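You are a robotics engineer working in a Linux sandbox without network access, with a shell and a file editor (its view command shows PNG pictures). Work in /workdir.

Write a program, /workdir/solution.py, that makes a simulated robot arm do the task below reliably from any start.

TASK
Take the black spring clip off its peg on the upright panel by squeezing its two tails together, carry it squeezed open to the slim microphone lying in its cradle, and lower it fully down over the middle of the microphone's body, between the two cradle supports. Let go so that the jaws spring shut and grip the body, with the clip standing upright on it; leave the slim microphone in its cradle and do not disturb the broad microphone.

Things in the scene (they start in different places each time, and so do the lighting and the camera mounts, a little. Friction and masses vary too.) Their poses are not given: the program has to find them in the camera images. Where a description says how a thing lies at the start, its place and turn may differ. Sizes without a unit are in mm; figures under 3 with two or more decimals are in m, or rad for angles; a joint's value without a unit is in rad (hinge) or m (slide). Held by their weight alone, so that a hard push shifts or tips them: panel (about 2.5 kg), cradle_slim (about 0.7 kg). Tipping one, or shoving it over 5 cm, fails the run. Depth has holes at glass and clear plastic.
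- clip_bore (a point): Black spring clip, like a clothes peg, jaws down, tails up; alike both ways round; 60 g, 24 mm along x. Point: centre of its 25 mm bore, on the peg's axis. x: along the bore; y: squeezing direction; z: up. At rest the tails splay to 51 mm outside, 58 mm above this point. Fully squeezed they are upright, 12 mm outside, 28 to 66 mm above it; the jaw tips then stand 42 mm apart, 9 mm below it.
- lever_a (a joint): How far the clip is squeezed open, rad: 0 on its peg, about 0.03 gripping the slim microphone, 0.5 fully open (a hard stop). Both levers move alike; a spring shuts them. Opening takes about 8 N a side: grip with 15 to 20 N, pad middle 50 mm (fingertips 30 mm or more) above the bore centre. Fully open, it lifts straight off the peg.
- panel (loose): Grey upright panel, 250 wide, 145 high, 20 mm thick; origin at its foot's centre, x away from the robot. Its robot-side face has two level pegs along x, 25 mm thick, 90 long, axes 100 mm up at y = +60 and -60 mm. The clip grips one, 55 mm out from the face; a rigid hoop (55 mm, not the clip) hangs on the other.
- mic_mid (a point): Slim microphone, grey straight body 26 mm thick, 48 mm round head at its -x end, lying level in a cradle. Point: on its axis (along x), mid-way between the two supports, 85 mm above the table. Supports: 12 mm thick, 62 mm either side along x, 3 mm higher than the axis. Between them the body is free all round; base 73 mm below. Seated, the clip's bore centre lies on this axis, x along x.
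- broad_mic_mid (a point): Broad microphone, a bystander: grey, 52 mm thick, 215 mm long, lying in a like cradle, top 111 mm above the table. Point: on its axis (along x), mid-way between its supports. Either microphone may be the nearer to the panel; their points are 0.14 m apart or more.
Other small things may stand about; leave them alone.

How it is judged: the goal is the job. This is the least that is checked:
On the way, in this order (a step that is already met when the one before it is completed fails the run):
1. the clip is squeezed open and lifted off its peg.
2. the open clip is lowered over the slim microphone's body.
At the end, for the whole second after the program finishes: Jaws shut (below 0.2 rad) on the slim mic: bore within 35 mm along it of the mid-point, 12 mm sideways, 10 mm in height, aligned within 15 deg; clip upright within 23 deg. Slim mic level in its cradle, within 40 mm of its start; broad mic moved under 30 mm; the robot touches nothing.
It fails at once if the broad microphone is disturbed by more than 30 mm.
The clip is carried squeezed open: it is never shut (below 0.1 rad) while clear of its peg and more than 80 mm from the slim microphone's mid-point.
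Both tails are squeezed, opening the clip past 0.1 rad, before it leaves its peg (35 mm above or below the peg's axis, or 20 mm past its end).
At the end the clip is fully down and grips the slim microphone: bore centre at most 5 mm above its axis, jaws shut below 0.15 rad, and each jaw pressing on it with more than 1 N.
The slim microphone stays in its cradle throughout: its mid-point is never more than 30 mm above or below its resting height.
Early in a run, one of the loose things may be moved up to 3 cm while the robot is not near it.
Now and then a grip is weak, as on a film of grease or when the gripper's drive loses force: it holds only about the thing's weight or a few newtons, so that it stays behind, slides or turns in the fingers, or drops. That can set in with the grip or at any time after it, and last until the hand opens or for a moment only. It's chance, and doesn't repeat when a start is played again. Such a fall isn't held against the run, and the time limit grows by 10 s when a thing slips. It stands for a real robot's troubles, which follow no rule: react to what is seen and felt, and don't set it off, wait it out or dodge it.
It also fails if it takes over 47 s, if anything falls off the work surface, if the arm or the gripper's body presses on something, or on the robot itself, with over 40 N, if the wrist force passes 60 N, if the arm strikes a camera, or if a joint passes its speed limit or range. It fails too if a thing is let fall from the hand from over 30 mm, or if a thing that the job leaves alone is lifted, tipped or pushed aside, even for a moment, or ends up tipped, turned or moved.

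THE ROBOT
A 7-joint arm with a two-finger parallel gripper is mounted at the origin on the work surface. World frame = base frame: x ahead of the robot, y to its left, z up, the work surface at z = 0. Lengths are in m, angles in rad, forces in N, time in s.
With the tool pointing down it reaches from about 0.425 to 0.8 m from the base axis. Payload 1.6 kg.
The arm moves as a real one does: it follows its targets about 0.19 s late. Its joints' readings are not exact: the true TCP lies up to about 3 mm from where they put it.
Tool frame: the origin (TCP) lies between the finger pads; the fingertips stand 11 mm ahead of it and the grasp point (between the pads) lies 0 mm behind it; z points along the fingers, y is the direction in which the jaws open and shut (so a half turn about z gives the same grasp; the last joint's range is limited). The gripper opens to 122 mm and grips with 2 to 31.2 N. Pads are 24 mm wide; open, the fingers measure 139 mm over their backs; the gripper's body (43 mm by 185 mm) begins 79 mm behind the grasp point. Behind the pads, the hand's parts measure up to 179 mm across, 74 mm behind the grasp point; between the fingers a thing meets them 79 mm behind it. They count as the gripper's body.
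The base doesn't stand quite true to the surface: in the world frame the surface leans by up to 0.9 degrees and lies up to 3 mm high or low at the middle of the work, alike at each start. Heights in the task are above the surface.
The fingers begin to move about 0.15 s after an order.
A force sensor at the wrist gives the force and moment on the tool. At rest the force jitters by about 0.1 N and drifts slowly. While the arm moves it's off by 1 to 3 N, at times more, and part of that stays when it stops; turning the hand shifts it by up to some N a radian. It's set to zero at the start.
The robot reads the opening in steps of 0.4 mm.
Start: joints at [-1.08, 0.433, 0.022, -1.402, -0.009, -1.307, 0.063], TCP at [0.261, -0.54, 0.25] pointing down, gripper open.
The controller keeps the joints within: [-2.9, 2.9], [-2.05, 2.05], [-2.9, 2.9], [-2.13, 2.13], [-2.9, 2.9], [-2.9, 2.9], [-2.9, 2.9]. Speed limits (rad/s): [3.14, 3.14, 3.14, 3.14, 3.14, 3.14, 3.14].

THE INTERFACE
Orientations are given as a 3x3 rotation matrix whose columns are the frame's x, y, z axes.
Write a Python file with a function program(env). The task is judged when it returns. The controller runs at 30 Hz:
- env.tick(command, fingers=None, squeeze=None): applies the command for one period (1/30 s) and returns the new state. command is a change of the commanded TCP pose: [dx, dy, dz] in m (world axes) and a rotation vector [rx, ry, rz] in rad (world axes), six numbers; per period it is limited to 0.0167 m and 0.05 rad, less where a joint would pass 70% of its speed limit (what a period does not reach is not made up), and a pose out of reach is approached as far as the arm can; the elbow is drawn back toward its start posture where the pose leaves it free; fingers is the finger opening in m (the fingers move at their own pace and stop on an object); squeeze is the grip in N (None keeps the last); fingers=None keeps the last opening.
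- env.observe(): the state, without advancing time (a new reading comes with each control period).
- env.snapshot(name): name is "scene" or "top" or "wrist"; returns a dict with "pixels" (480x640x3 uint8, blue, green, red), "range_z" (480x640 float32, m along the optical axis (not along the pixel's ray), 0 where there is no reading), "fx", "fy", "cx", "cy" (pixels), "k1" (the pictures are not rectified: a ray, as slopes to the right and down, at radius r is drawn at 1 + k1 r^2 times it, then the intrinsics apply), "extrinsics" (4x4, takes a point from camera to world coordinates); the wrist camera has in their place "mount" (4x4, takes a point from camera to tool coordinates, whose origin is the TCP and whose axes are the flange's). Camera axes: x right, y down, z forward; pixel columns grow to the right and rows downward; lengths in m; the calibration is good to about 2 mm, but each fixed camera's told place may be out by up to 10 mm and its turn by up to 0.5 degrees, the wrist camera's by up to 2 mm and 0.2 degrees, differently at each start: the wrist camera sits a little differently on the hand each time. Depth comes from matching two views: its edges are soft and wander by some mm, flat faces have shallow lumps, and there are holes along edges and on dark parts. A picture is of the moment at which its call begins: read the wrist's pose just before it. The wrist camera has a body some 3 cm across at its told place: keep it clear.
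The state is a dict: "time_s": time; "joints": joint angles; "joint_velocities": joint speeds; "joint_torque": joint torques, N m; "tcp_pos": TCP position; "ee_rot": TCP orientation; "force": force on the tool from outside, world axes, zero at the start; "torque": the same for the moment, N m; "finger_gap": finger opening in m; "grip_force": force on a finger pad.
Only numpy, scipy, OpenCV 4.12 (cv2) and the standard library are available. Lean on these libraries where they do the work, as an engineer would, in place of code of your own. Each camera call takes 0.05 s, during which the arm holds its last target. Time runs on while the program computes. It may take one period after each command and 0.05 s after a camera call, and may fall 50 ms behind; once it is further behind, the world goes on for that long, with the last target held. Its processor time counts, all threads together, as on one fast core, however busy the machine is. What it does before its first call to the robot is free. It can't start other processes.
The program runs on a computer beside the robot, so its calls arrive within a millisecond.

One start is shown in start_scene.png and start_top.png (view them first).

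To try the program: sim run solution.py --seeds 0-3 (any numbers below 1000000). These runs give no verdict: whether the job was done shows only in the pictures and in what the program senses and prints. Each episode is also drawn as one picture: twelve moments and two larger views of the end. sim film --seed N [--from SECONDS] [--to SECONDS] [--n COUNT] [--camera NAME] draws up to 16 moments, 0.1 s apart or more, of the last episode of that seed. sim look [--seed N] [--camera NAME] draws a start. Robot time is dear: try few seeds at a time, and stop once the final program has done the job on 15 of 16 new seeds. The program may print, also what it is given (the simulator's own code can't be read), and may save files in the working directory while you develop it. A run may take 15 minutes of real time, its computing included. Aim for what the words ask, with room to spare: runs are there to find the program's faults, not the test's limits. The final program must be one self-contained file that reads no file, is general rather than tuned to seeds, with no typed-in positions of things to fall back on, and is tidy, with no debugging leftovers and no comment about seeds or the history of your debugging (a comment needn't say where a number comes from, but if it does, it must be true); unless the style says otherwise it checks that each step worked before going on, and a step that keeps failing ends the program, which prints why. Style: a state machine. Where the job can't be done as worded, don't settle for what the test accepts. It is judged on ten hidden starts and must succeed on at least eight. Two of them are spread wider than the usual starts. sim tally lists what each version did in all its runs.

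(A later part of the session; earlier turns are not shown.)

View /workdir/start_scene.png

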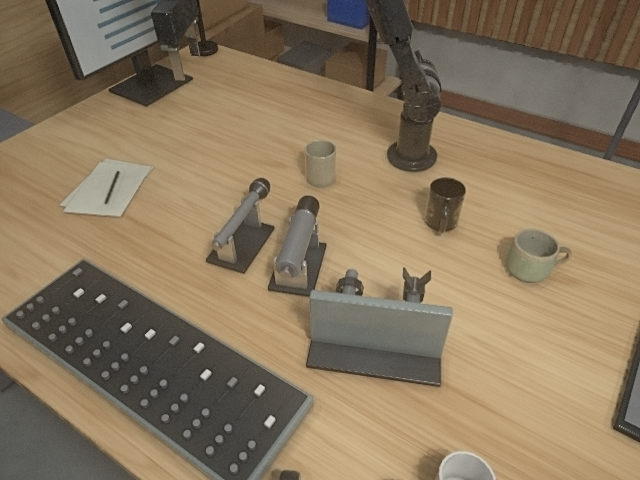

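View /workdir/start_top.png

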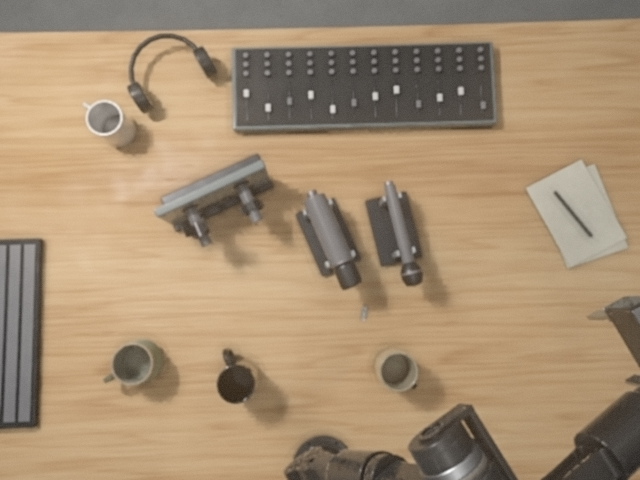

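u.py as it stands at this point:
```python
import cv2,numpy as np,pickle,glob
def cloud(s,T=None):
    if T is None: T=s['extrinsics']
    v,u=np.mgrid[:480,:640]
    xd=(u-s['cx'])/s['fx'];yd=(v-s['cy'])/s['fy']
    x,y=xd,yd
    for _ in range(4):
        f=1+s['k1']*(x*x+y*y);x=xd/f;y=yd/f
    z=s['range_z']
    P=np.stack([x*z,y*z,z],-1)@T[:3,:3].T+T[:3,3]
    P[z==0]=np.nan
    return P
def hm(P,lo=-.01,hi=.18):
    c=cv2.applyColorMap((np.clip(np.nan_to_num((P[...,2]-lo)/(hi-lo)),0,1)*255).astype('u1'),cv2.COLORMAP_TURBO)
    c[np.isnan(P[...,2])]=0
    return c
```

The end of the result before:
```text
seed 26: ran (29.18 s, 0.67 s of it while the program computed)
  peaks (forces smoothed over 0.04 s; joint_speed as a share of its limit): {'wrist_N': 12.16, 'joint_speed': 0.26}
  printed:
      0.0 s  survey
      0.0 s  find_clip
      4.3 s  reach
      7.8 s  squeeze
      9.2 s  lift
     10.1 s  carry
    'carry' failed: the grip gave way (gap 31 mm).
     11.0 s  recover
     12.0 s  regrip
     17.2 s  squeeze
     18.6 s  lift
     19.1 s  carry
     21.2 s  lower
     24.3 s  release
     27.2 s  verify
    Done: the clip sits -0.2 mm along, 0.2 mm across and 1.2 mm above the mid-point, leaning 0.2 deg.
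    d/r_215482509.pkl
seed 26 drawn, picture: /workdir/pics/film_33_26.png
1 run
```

```bash
cd /workdir; sed -n 1,50p solution.py; sed -n '/^class Arm/,$p' solution.py; grep -n -i -E "dbg|seed|pickle|open\(" solution.py; md5sum solution.py; sim run solution.py --seeds 200-203 > f1.txt; grep -E "^seed|peaks|fail|Giv|Done|Error" f1.txt
```

```text
"""Take the spring clip off its peg and clip it onto the slim microphone.

The top camera gives rough places, the wrist camera fits models of the clip and
of the microphone to its depth picture, and the clip is seated by touch.
A "rod" is anything the clip can sit on: a peg or the microphone's body.
Poses are 4x4 matrices; units are m, rad, N and s.
"""
import cv2
import numpy as np
from numpy.linalg import inv, norm
from scipy.optimize import least_squares
from scipy.spatial.transform import Rotation

# Robot
PERIOD = 1 / 30
START_TCP = (0.261, -0.54, 0.25)  # the controller's first target
TRAVEL_HEIGHT = 0.235
OPEN_GAP = 0.080
GRIP_FORCE = 20.0

# Clip, in its own frame (origin at the bore centre)
PIVOT_HEIGHT = 0.024
TAIL_REACH = 0.0424  # from the pivot to a tail's outer tip
CLIP_HALF_WIDTH = 0.012
# Width over the tails: jaws empty, on the peg, on the microphone, fully squeezed
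EMPTY_GAP, SPLAYED_GAP, SEATED_GAP, SQUEEZED_GAP = 0.059, 0.051, 0.048, 0.012
SHUT, ON_MIC, OPEN = 0.0, 0.03, 0.5  # lever angles
GRIP_HEIGHT = 0.050
JAW_DEPTH = 0.017  # of the shut jaws' tips below the bore centre

# Panel and microphone
PANEL_HEIGHT, PEG_HEIGHT, PEG_SIDE, CLIP_STANDOFF = 0.145, 0.100, 0.060, 0.065
MIC_HEIGHT, MIC_RADIUS, SUPPORT_OFFSET = 0.085, 0.013, 0.062

# Perception
GRID, GRID_ORIGIN, GRID_SHAPE = 0.004, np.array([0.05, -0.8]), (240, 400)
MIN_PANEL_SCORE, MIN_MIC_SCORE, MIN_CLIP_SCORE = 0.25, 0.4, 0.6

# Retries
MAX_TRIES = 3
TIME_LIMIT, RESEAT_TIME = 47.0, 19.0


class StepFailed(Exception):
    """A check failed; `resume` names the state to try again from (None: stop)."""

    def __init__(self, why, resume):
        super().__init__(why)
        self.resume = resume

class Arm:
    """Smooth Cartesian moves, keeping track of the commanded pose."""

    def __init__(self, env):
        self.env = env
        self.state = env.observe()
        self.target = pose(*START_TCP, rz=yaw_of(self.tool)) @ POINT_DOWN
        self.step = np.zeros(6)

    @property
    def tool(self):
        frame = pose(*self.state["tcp_pos"])
        frame[:3, :3] = self.state["ee_rot"]
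        return frame

    @property
    def gap(self):
        return self.state["finger_gap"]

    def look(self, camera="wrist"):
        self.state = self.env.observe()
        return View(self.env.snapshot(camera), self.tool)

    def tick(self, target=None, fingers=None, squeeze=None):
        target = self.target if target is None else target
        self.step = difference(target, self.target)
        self.state = self.env.tick(self.step, fingers=fingers, squeeze=squeeze)
        self.target = target

    def wait(self, seconds, fingers=None, squeeze=None):
        for _ in range(round(seconds / PERIOD)):
            self.tick(fingers=fingers, squeeze=squeeze)

    def move(self, goal, speed=0.45, watch=None):
        """Minimum-jerk straight move; `watch` is called after every period."""
        start, change = self.target, difference(goal, self.target)
        length, angle = norm(change[:3]), norm(change[3:])
        seconds = max(1.875 * length / speed, 1.5 * angle, np.sqrt(9 * length), 0.4)
        for t in np.linspace(0, 1, int(seconds / PERIOD) + 2)[1:]:
            self.tick(advanced(start, change * t ** 3 * (10 - 15 * t + 6 * t * t)))
            if watch:
                watch()

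    def brake(self):
        """Let an interrupted move's level speed die away instead of stopping dead."""
        level_step = self.step * (1, 1, 0, 0, 0, 0)
        for share in np.linspace(0.9, 0, 10):
            self.tick(advanced(self.target, share * level_step))

    def settle(self, tolerance=0.001, timeout=1.5, watch=None):
        """Wait for the arm to come to rest at its target; returns the miss."""
        steady = 0
        for _ in range(round(timeout / PERIOD)):
            before = self.state["tcp_pos"]
            self.tick()
            if watch:
                watch()
            miss = norm(self.state["tcp_pos"] - self.target[:3, 3])
            still = norm(self.state["tcp_pos"] - before) < 0.0003
            steady = steady + 1 if still and miss < tolerance else 0
            if steady >= 4:
                break
        return miss

    def resting_force(self):
        readings = []
        for _ in range(5):
            self.tick()
            readings.append(self.state["force"])
        return np.mean(readings, axis=0)


# ------------------------------------------------------------- state machine

class Job:
    """Each state is a method that returns the next one's name or raises StepFailed."""

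    def __init__(self, env):
        self.arm = Arm(env)
        self.panel = self.mic = self.clip = None  # world poses, as last seen
        self.held = inv(GRIP)  # the clip in the tool frame

    def run(self):
        state, failures = "survey", {}
        while state != "done":
            print(f"{self.arm.state['time_s']:5.1f} s  {state}")
            try:
                state = getattr(self, state)()
            except StepFailed as failure:
                failures[state] = failures.get(state, 0) + 1
                if failures[state] >= MAX_TRIES or failure.resume is None:
                    print(f"Giving up in '{state}': {failure}.")
                    return
                print(f"'{state}' failed: {failure}.")
                state = failure.resume

    def survey(self):
        """Find the panel and the slim microphone roughly, from above."""
        view = self.arm.look("top")
        self.panel, panel_score = match_shape(view, panel_shape, 0.115, 0.145)
        cradle, mic_score = match_shape(view, slim_mic_shape, 0.060, 0.130)
        if panel_score < MIN_PANEL_SCORE or mic_score < MIN_MIC_SCORE:
            raise StepFailed("the panel or the slim microphone is not to be seen", "survey")
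        self.mic = cradle @ pose(z=MIC_HEIGHT)
        return "find_clip"

    def find_clip(self):
        """Look at both pegs from close by to tell the clip from the hoop."""
        arm = self.arm
        arm.tick(fingers=OPEN_GAP, squeeze=GRIP_FORCE)
        arm.move(self.panel @ pose(-CLIP_STANDOFF, 0, TRAVEL_HEIGHT + 0.02) @ POINT_DOWN)
        arm.settle(tolerance=0.01)
        view = arm.look()
        panel, score = match_shape(view, panel_shape, 0.115, 0.145)
        if score < MIN_PANEL_SCORE:
            raise StepFailed("the panel is not where it was", "survey")
        self.panel = panel
        for side in (PEG_SIDE, -PEG_SIDE):
            peg = panel @ pose(-CLIP_STANDOFF, side, PEG_HEIGHT)
            self.clip = find_clip_on_rod(view, peg, SHUT_CLIP)
            if self.clip is not None:
                return "reach"
        raise StepFailed("the clip is on neither peg", "find_clip")

    def reach(self):
        """Put the open fingers round the tails, after a second look from above."""
        arm = self.arm
        if self.clip[2, 2] < np.cos(np.radians(40)):
            raise StepFailed("the clip has rolled too far over to be reached safely", None)
        arm.move(self.clip @ pose(z=0.045) @ GRIP)
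        arm.settle(tolerance=0.004)
        clip = find_clip_on_rod(arm.look(), self.clip, SHUT_CLIP)
        if clip is None:
            raise StepFailed("the clip is not under the hand", "withdraw")
        self.clip = clip
        arm.move(clip @ pose(z=0.001 - tail_drop(SPLAYED_GAP)) @ GRIP, speed=0.1)
        if arm.settle(tolerance=0.0015) > 0.006:
            raise StepFailed("the hand does not get to the clip", "reach")
        return "squeeze"

    def squeeze(self):
        """Squeeze the tails, following their tips, which rise as they close."""
        arm = self.arm
        start = arm.target
        for gap in np.linspace(SPLAYED_GAP + 0.012, SQUEEZED_GAP, 30):
            rise = max(tail_drop(SPLAYED_GAP) - tail_drop(gap - 0.003), 0)
            arm.tick(pose(*(rise * self.clip[:3, 2])) @ start, gap, GRIP_FORCE)
        arm.wait(0.4, fingers=0.0)
        if not self.squeezed():
            gap = arm.gap
            self.let_go(SPLAYED_GAP)
            raise StepFailed(f"the fingers stopped at {1000 * gap:.0f} mm", "withdraw")
        self.held = inv(arm.tool) @ self.clip
        return "lift"

    def lift(self):
        """Lift the open clip straight up and see that it came along."""
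        arm = self.arm
        arm.move(at_height(arm.target, TRAVEL_HEIGHT), speed=0.2, watch=self.check_grip)
        self.measure_grip(arm.look())
        return "carry"

    def carry(self):
        """Bring the clip over the microphone and measure both in one picture."""
        arm = self.arm
        arm.move(at_height(self.seat(), TRAVEL_HEIGHT), watch=self.check_grip)
        arm.settle(tolerance=0.01, watch=self.check_grip)
        view = arm.look()
        self.measure_grip(view)
        self.measure_mic(view, resume="carry")
        return "lower"

    def lower(self):
        """Line up just above the body, then go down until the clip bears on it."""
        arm = self.arm
        arm.move(self.seat(0.035), speed=0.15, watch=self.check_grip)
        arm.settle(tolerance=0.003, watch=self.check_grip)
        self.measure_grip(arm.look())
        rest = arm.resting_force()

        def check_way_down():
            self.check_grip()
            if arm.state["force"][2] - rest[2] > 6.0:
                raise StepFailed("the clip met something on its way down", "lift")

        arm.move(self.seat(0.005), speed=0.08, watch=check_way_down)
        arm.settle(tolerance=0.0015, watch=check_way_down)
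        for above in np.arange(0.005, -0.006, -0.0003):
            arm.tick(self.seat(above))
            self.check_grip()
            if arm.state["force"][2] - rest[2] > 1.5 and above < 0.001:
                break
        self.measure_grip(arm.look())
        _, across, above = (inv(self.mic) @ arm.tool @ self.held)[:3, 3]
        if abs(across) > 0.005 or above > 0.005:
            raise StepFailed("the clip is not down over the body", "lift")
        return "release"

    def release(self):
        """Let the jaws shut and draw the fingers off the tails."""
        arm = self.arm
        self.clip = arm.tool @ self.held
        self.let_go(SEATED_GAP)
        if arm.gap < SEATED_GAP:
            raise StepFailed("the fingers did not open", "release")
        arm.move(pose(z=0.080) @ arm.target, speed=0.12)
        return "verify"

    def verify(self):
        """See that the clip is fully down, upright and in the middle of the body."""
        arm = self.arm
        arm.tick(fingers=OPEN_GAP)
        arm.move(self.mic @ pose(z=0.075) @ GRIP)
        arm.settle(tolerance=0.01)
        view = arm.look()
        self.measure_mic(view, resume="verify")
        clip = find_clip_on_rod(view, self.mic, SEATED_CLIP)
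        if clip is None:
            raise StepFailed("the clip is not on the microphone", "verify")
        self.clip = clip
        offset = inv(self.mic) @ clip
        along, across, above = 1000 * offset[:3, 3]
        lean = np.degrees(np.arccos(min(offset[2, 2], 1.0)))
        report = (f"the clip sits {along:.1f} mm along, {across:.1f} mm across and "
                  f"{above:.1f} mm above the mid-point, leaning {lean:.1f} deg")
        if abs(along) > 20 or abs(across) > 5 or abs(above) > 4 or lean > 14:
            time_left = TIME_LIMIT - arm.state["time_s"]
            raise StepFailed(report, "reach" if time_left > RESEAT_TIME else None)
        print(f"Done: {report}.")
        return "done"

    def recover(self):
        """After a bad grip: tell from the finger gap what has become of the clip."""
        arm = self.arm
        arm.brake()
        arm.settle(tolerance=0.01)
        if self.squeezed():
            return "lift"
        return "regrip" if arm.gap > SQUEEZED_GAP else "withdraw"

    def withdraw(self):
        """Raise the empty hand and look for the clip on the nearest rod."""
        arm = self.arm
        arm.move(at_height(arm.target, TRAVEL_HEIGHT), speed=0.2)
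        nearer_mic = apart(arm.tool, self.mic) < apart(arm.tool, self.panel)
        return "verify" if nearer_mic else "find_clip"

    def regrip(self):
        """The spring has forced the fingers apart: set the clip down and grip anew.

        A clip that has shut round a rod stays there. Any other is stood on the
        panel's flat top, where the barely opened fingers keep it from toppling.
        """
        arm = self.arm
        held = self.held @ pose(z=tail_drop(arm.gap))
        bore = (arm.tool @ held)[:3, 3]
        if any(norm(bore - rod[:3, 3]) < 0.018 for rod in (self.clip, self.mic)):
            self.let_go(SPLAYED_GAP)
            return "withdraw"

        stand = self.panel @ pose(z=PANEL_HEIGHT + JAW_DEPTH)
        arm.move(at_height(arm.target, TRAVEL_HEIGHT), speed=0.1)
        arm.move(at_height(stand @ inv(held), TRAVEL_HEIGHT), speed=0.25)
        arm.move(stand @ pose(z=0.010) @ inv(held), speed=0.08)
        arm.settle(tolerance=0.002)
        if arm.gap < SQUEEZED_GAP or self.squeezed():
            return "recover"
        rest = arm.resting_force()
        for above in np.arange(0.010, -0.006, -0.0003):
            arm.tick(stand @ pose(z=above) @ inv(held))
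            if arm.state["force"][2] - rest[2] > 1.0:
                break
        self.clip = arm.tool @ held
        arm.wait(0.5, fingers=max(arm.gap, EMPTY_GAP) + 0.004)
        return "squeeze"

    def seat(self, above=0.0):
        """Tool pose that holds the clip's bore a little above the microphone's axis."""
        return self.mic @ pose(z=above) @ inv(self.held)

    def let_go(self, free_gap):
        """Open slowly, sinking with the tail tips so that the clip stays down.

        A tail can cling to its pad and be pulled over, so the fingers open only
        just past `free_gap`, where the tails come to rest.
        """
        arm = self.arm
        start, first = arm.target, arm.gap
        for gap in np.linspace(first, free_gap + 0.004, 36):
            sink = tail_drop(min(gap, free_gap - 0.001)) - tail_drop(first)
            arm.tick(pose(*(-sink * self.clip[:3, 2])) @ start, gap)
        arm.wait(0.3)
        arm.settle(tolerance=0.0015)

    def squeezed(self):
        return abs(self.arm.gap - SQUEEZED_GAP) < 0.004

    def check_grip(self):
        if not self.squeezed():
            raise StepFailed(f"the grip gave way (gap {1000 * self.arm.gap:.0f} mm)", "recover")

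    def measure_grip(self, view):
        held = find_clip_in_hand(view, self.held, self.mic)
        if held is None:
            raise StepFailed("the open clip is not seen in the hand", "recover")
        self.held = held

    def measure_mic(self, view, resume):
        mic = fit_mic(view, self.mic)
        if mic is None:
            raise StepFailed("the slim microphone is not seen in its cradle", resume)
        self.mic = mic


def program(env):
    Job(env).run()
d4c31a568f90ea5ffa8b23f09c841ccf  solution.py
seed 200: ran (21.19 s, 0.62 s of it while the program computed)
  peaks (forces smoothed over 0.04 s; joint_speed as a share of its limit): {'wrist_N': 12.29, 'joint_speed': 0.26}
    Done: the clip sits -0.2 mm along, 0.3 mm across and 0.7 mm above the mid-point, leaning 0.4 deg.
seed 201: ran (21.53 s, 0.63 s of it while the program computed)
  peaks (forces smoothed over 0.04 s; joint_speed as a share of its limit): {'wrist_N': 11.17, 'joint_speed': 0.29}
    Done: the clip sits -1.0 mm along, -0.3 mm across and 1.2 mm above the mid-point, leaning 0.7 deg.
seed 202: ran (20.78 s, 0.65 s of it while the program computed)
  peaks (forces smoothed over 0.04 s; joint_speed as a share of its limit): {'wrist_N': 9.56, 'joint_speed': 0.27}
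    Done: the clip sits -0.0 mm along, 0.1 mm across and 1.2 mm above the mid-point, leaning 0.1 deg.
seed 203: ran (21.15 s, 0.65 s of it while the program computed)
  peaks (forces smoothed over 0.04 s; joint_speed as a share of its limit): {'wrist_N': 9.61, 'joint_speed': 0.26}
    Done: the clip sits -0.5 mm along, 0.0 mm across and 1.1 mm above the mid-point, leaning 0.0 deg.
seed 200 drawn, picture: /workdir/pics/film_37_200.png
seed 201 drawn, picture: /workdir/pics/film_37_201.png
seed 202 drawn, picture: /workdir/pics/film_37_202.png
seed 203 drawn, picture: /workdir/pics/film_37_203.png
```

```bash
cd /workdir; md5sum solution.py; sim run solution.py --seeds 204-209 > f2.txt; grep -E "^seed.*\(|peaks|fail|Giv|Done|Error" f2.txt; if [ $(grep -c Done: f2.txt) -ge 5 ]; then sim run solution.py --seeds 210-215 > f3.txt; grep -E "^seed.*\(|peaks|fail|Giv|Done|Error" f3.txt; fi; sim tally
python3 -c "
from u import *
r=[]
for s in range(200,216):
    g=glob.glob('pics/film_*_%d.png'%s)
    im=cv2.imread(g[0]) if g else np.zeros((1125,1200,3),'u1')
    t=np.hstack([im[725:1085,170:400],im[725:1085,690:1090]]);cv2.putText(t,str(s),(5,22),0,.8,(0,0,255),2);r.append(t)
cv2.imwrite('v.png',np.vstack([np.hstack(r[i:i+4]) for i in range(0,16,4)]))"
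```

View /workdir/v.png

```text
d4c31a568f90ea5ffa8b23f09c841ccf  solution.py
seed 204: ran (21.36 s, 0.62 s of it while the program computed)
  peaks (forces smoothed over 0.04 s; joint_speed as a share of its limit): {'wrist_N': 10.06, 'joint_speed': 0.28}
    Done: the clip sits -1.3 mm along, 0.2 mm across and 0.8 mm above the mid-point, leaning 0.1 deg.
seed 205: ran (20.72 s, 0.62 s of it while the program computed)
  peaks (forces smoothed over 0.04 s; joint_speed as a share of its limit): {'wrist_N': 11.46, 'joint_speed': 0.36}
    Done: the clip sits -0.5 mm along, 0.1 mm across and 1.3 mm above the mid-point, leaning 0.5 deg.
seed 206: ran (20.97 s, 0.61 s of it while the program computed)
  peaks (forces smoothed over 0.04 s; joint_speed as a share of its limit): {'wrist_N': 10.37, 'joint_speed': 0.27}
    Done: the clip sits -1.9 mm along, -0.0 mm across and 1.2 mm above the mid-point, leaning 0.3 deg.
seed 207: ran (21.75 s, 0.62 s of it while the program computed)
  peaks (forces smoothed over 0.04 s; joint_speed as a share of its limit): {'wrist_N': 10.82, 'joint_speed': 0.24}
    Done: the clip sits -0.4 mm along, -0.5 mm across and 1.1 mm above the mid-point, leaning 0.7 deg.
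seed 208: ran (20.37 s, 0.61 s of it while the program computed)
  peaks (forces smoothed over 0.04 s; joint_speed as a share of its limit): {'wrist_N': 9.33, 'joint_speed': 0.28}
    Done: the clip sits 2.4 mm along, 0.2 mm across and 1.0 mm above the mid-point, leaning 0.2 deg.
seed 209: ran (21.37 s, 0.61 s of it while the program computed)
  peaks (forces smoothed over 0.04 s; joint_speed as a share of its limit): {'wrist_N': 11.95, 'joint_speed': 0.39}
    Done: the clip sits -0.2 mm along, -0.3 mm across and 0.9 mm above the mid-point, leaning 0.9 deg.
seed 210: ran (22.32 s, 0.62 s of it while the program computed)
  peaks (forces smoothed over 0.04 s; joint_speed as a share of its limit): {'wrist_N': 11.73, 'joint_speed': 0.37}
    Done: the clip sits 1.9 mm along, -0.7 mm across and 0.8 mm above the mid-point, leaning 0.2 deg.
seed 211: ran (19.78 s, 0.58 s of it while the program computed)
  peaks (forces smoothed over 0.04 s; joint_speed as a share of its limit): {'wrist_N': 11.51, 'joint_speed': 0.27}
    Done: the clip sits -2.1 mm along, 0.7 mm across and 0.9 mm above the mid-point, leaning 0.2 deg.
seed 212: ran (21.97 s, 0.61 s of it while the program computed)
  peaks (forces smoothed over 0.04 s; joint_speed as a share of its limit): {'wrist_N': 12.21, 'joint_speed': 0.24}
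    Done: the clip sits -1.1 mm along, -0.2 mm across and 0.9 mm above the mid-point, leaning 7.5 deg.
seed 213: ran (20.56 s, 0.66 s of it while the program computed)
  peaks (forces smoothed over 0.04 s; joint_speed as a share of its limit): {'wrist_N': 12.09, 'joint_speed': 0.26}
    Done: the clip sits 0.1 mm along, 0.9 mm across and 1.0 mm above the mid-point, leaning 0.7 deg.
seed 214: ran (24.82 s, 0.58 s of it while the program computed)
  peaks (forces smoothed over 0.04 s; joint_speed as a share of its limit): {'wrist_N': 9.58, 'joint_speed': 0.34}
    Done: the clip sits -1.2 mm along, 0.0 mm across and 1.0 mm above the mid-point, leaning 1.1 deg.
seed 215: ran (20.74 s, 0.57 s of it while the program computed)
  peaks (forces smoothed over 0.04 s; joint_speed as a share of its limit): {'wrist_N': 12.18, 'joint_speed': 0.27}
    Done: the clip sits -1.1 mm along, 0.0 mm across and 0.9 mm above the mid-point, leaning 8.8 deg.
versions 1-1: 1 runs
version 2, cap1.py: 1 runs, on seeds 0; peak wrist force 3 N, highest fall 0 mm, largest shift of a thing to be left alone 0 mm
version 3, cap2.py: 1 runs, on seeds 0; peak wrist force 21 N, highest fall 0 mm, largest shift of a thing to be left alone 4 mm
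version 4, dev.py: 4 runs, on seeds 1-4; peak wrist force 12 N, highest fall 0 mm, largest shift of a thing to be left alone 4 mm
version 5, dev.py: 6 runs, on seeds 5-10; peak wrist force 13 N, highest fall 0 mm, largest shift of a thing to be left alone 4 mm
version 6, dev.py: 12 runs, on seeds 11-22; peak wrist force 13 N, highest fall 102 mm, largest shift of a thing to be left alone 5 mm
version 7, inj_carry.py: 1 runs, on seeds 23; peak wrist force 10 N, highest fall 0 mm, largest shift of a thing to be left alone 1 mm
version 8, inj_squeeze.py: 1 runs, on seeds 24; peak wrist force 13 N, highest fall 0 mm, largest shift of a thing to be left alone 0 mm
version 9, inj_lean.py: 1 runs, on seeds 25; peak wrist force 9 N, highest fall 0 mm, largest shift of a thing to be left alone 3 mm
version 10, inj_carry.py: 1 runs, on seeds 26; peak wrist force 11 N, highest fall 34 mm, largest shift of a thing to be left alone 1 mm
version 11, solution.py: 3 runs, on seeds 100-102; peak wrist force 12 N, highest fall 0 mm, largest shift of a thing to be left alone 4 mm
version 12, inj_carry.py: 1 runs, on seeds 26; peak wrist force 12 N, highest fall 0 mm, largest shift of a thing to be left alone 0 mm
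version 13, solution.py as it stands: 16 runs, on seeds 200-215; peak wrist force 12 N, highest fall 0 mm, largest shift of a thing to be left alone 4 mm
```

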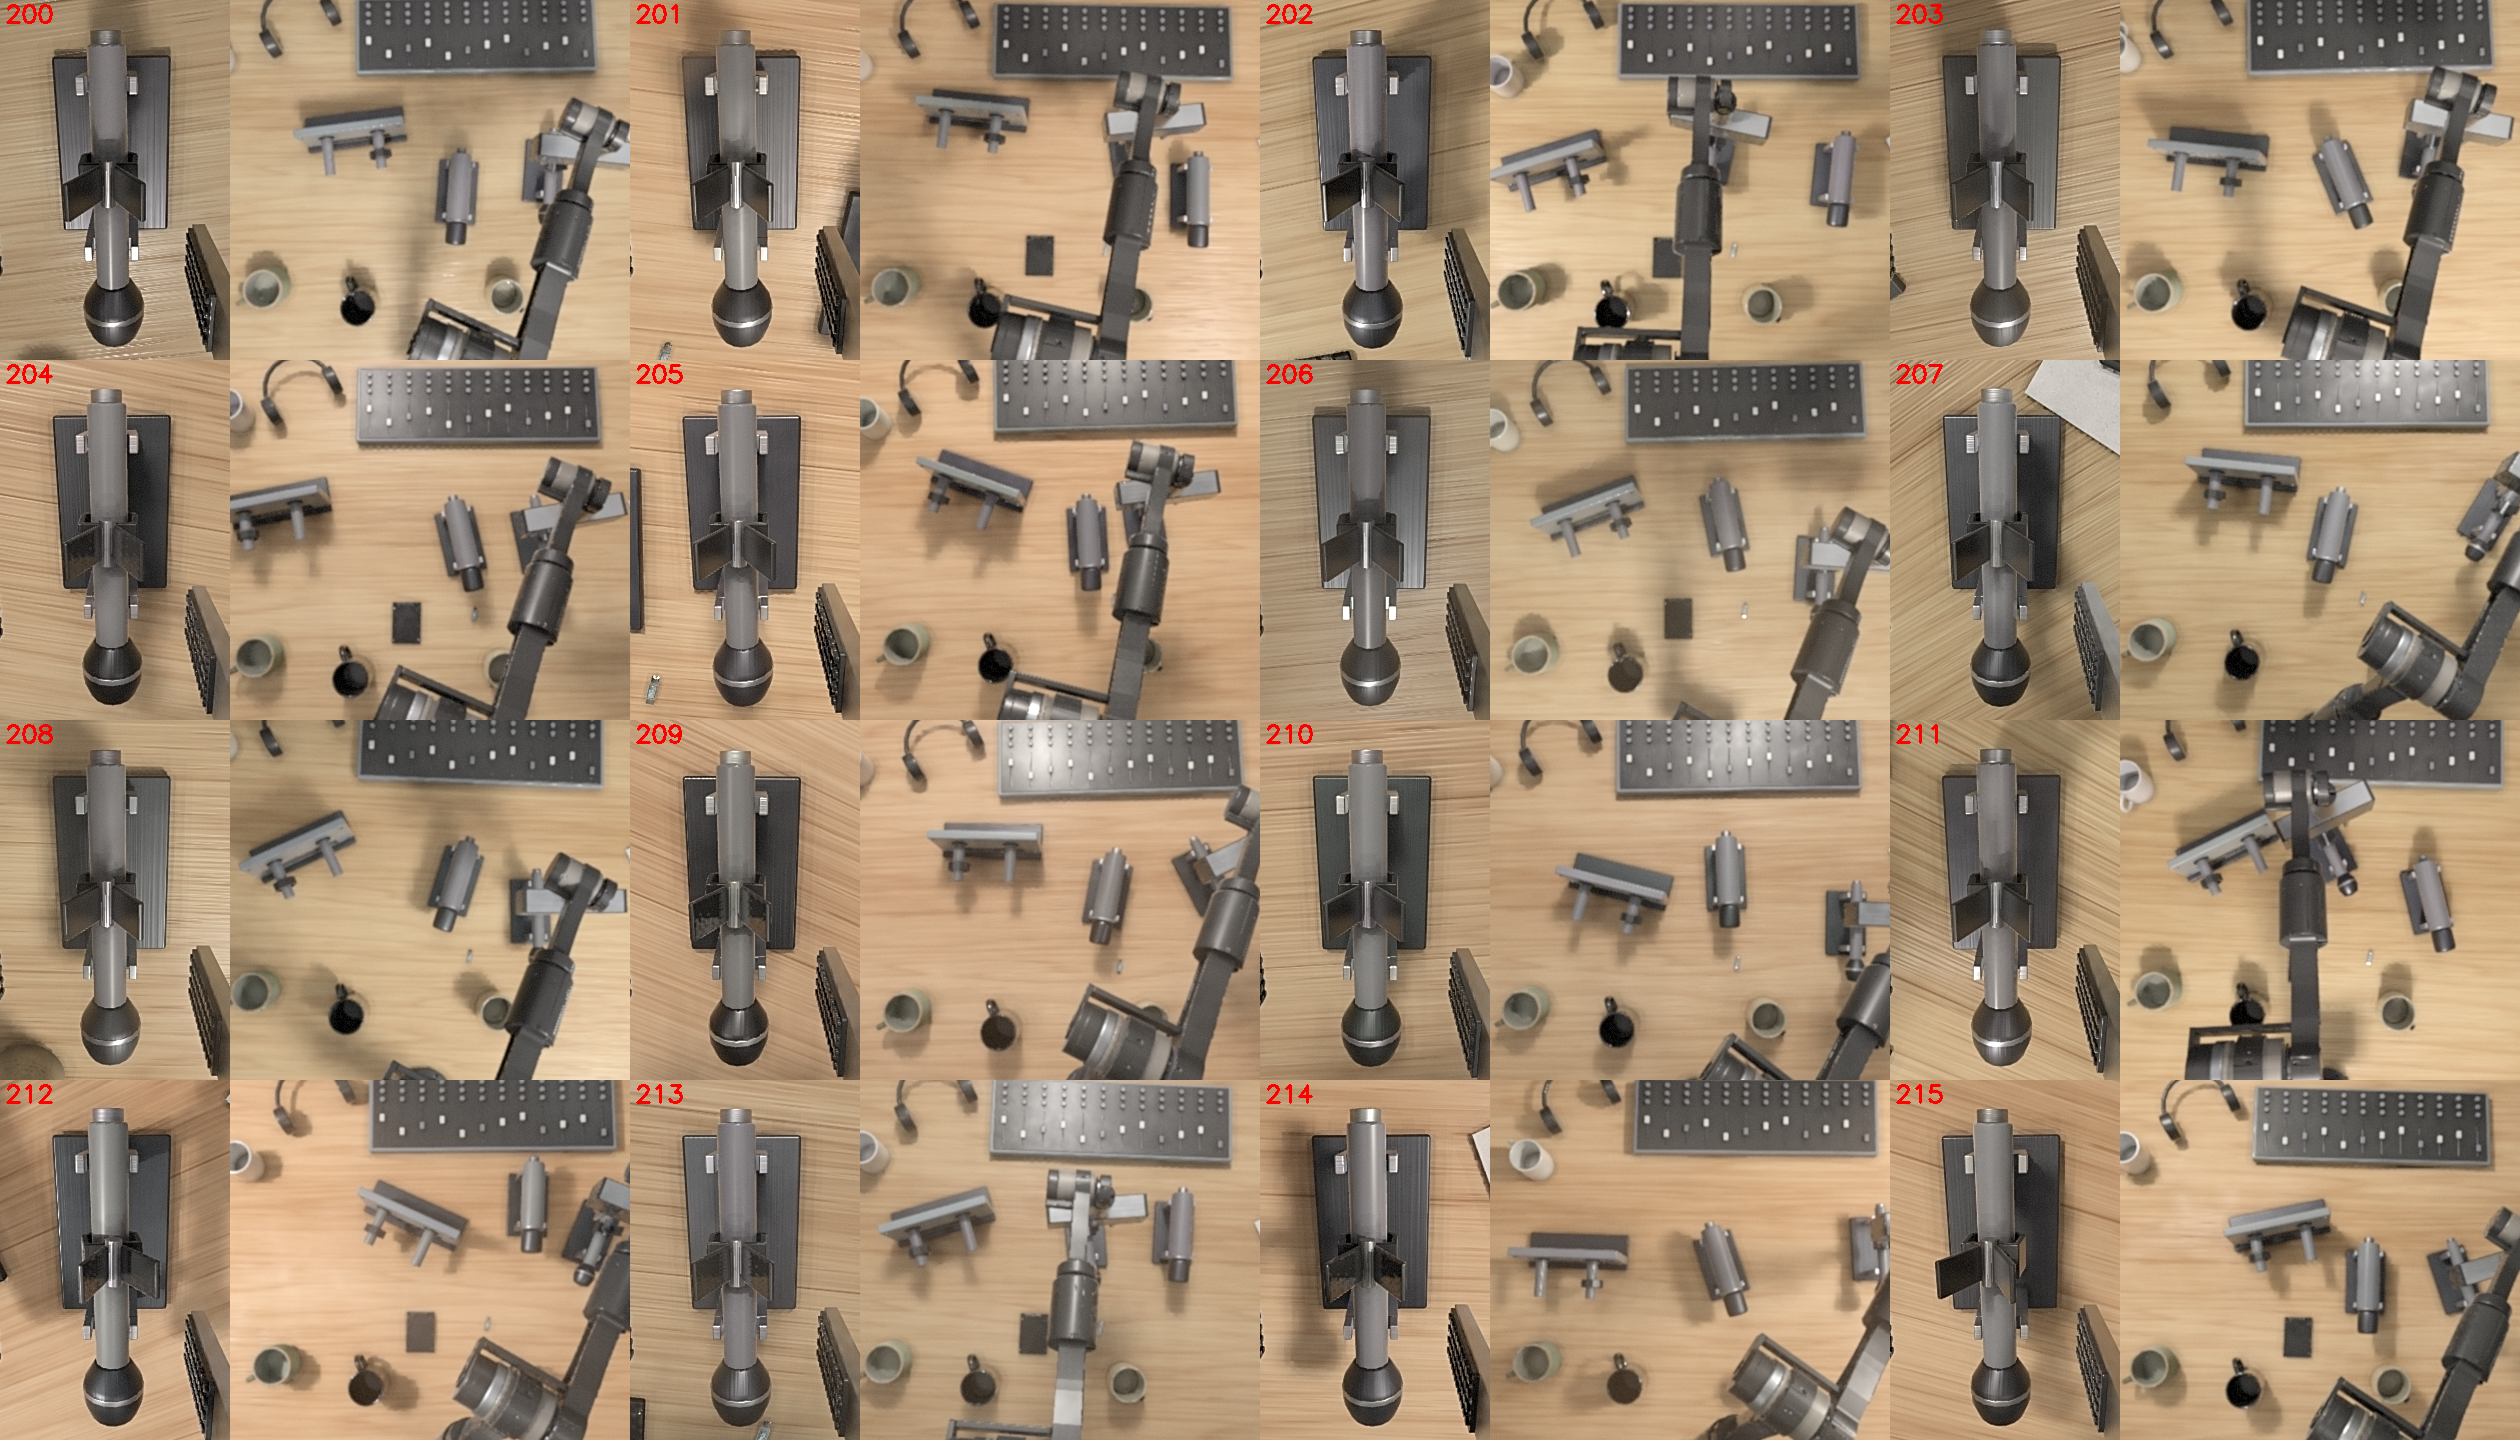

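```bash
cd /workdir; cat > t4.py <<'E'
from solution import *
import pickle
np.set_printoptions(suppress=True,precision=1)
S,_=pickle.load(open('d/r_188178685.pkl','rb'))
def V(i):
    n,st,s=S[i];T=np.eye(4);T[:3,:3]=st['ee_rot'];T[:3,3]=st['tcp_pos'];return View(s,T)
for i in (1,4):
    p=apply(inv(pose(.5722,.2242,.0956,rz=.335)),V(i).points)
    h=p[(abs(p[:,1]-.12)<.04)&(abs(p[:,0])<.03)&(p[:,2]>.0155)&(p[:,2]<.03)]
    t=p[(abs(p[:,2]-.045)<.003)&(p[:,0]>.04)&(p[:,1]<.1)]
    print(i,'hoop top',h.mean(0)*1e3,'panel',np.array([t[:,0].mean(),np.percentile(t[:,1],1)])*1e3)
for i in (6,11):
    v=V(i);p=apply(inv(pose(.4793,-.254,.081,rz=-.21)),v.points)
    k=p[(abs(p[:,0])<.05)&(abs(p[:,1])<.03)&(p[:,2]>.008)&(p[:,2]<.03)]
    r=least_squares(lambda q:np.hypot(k[:,1]-q[0]-q[2]*k[:,0],k[:,2]-q[1])-.026,[0,0,0],loss='cauchy',f_scale=.001).x
    print(i,'broad y,z,yaw',r*1e3,'slim',fit_mic(v,pose(.53,-.045,rz=.03))[:3,3]*1e3)
a=pickle.load(open(__import__('glob').glob('d/start*')[0],'rb'))['scene']['pixels'];b=S[-1][2]['pixels']
d=cv2.absdiff(cv2.GaussianBlur(a,(3,3),0),cv2.GaussianBlur(b,(3,3),0))
cv2.imwrite('v.png',cv2.resize(np.hstack([b,cv2.convertScaleAbs(d,alpha=5)]),None,fx=1.5,fy=1.5))
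E
python3 t4.py; md5sum solution.py
```

View /workdir/v.png

```text
1 hoop top [  1.7 119.7  17.6] panel [ 65.8 -60.8]
4 hoop top [  1.4 119.4  17.5] panel [ 65.8 -60. ]
6 broad y,z,yaw [-12.2  -0.4   3.8] slim [529.3 -45.8  80.9]
11 broad y,z,yaw [-12.1  -0.4  -7.6] slim [529.7 -47.2  80.9]
d4c31a568f90ea5ffa8b23f09c841ccf  solution.py
```

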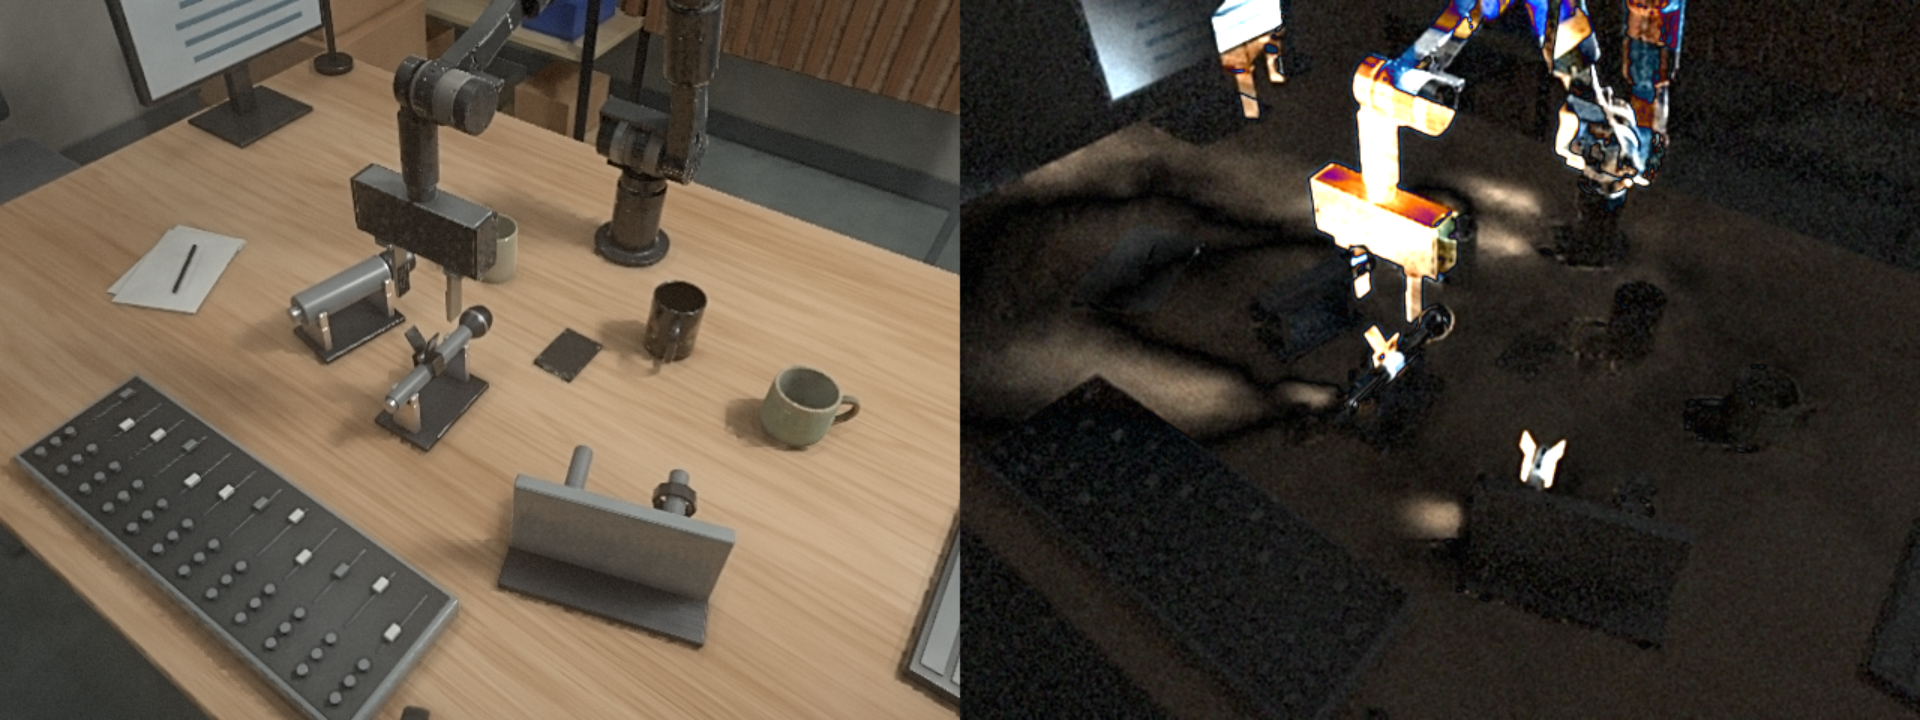

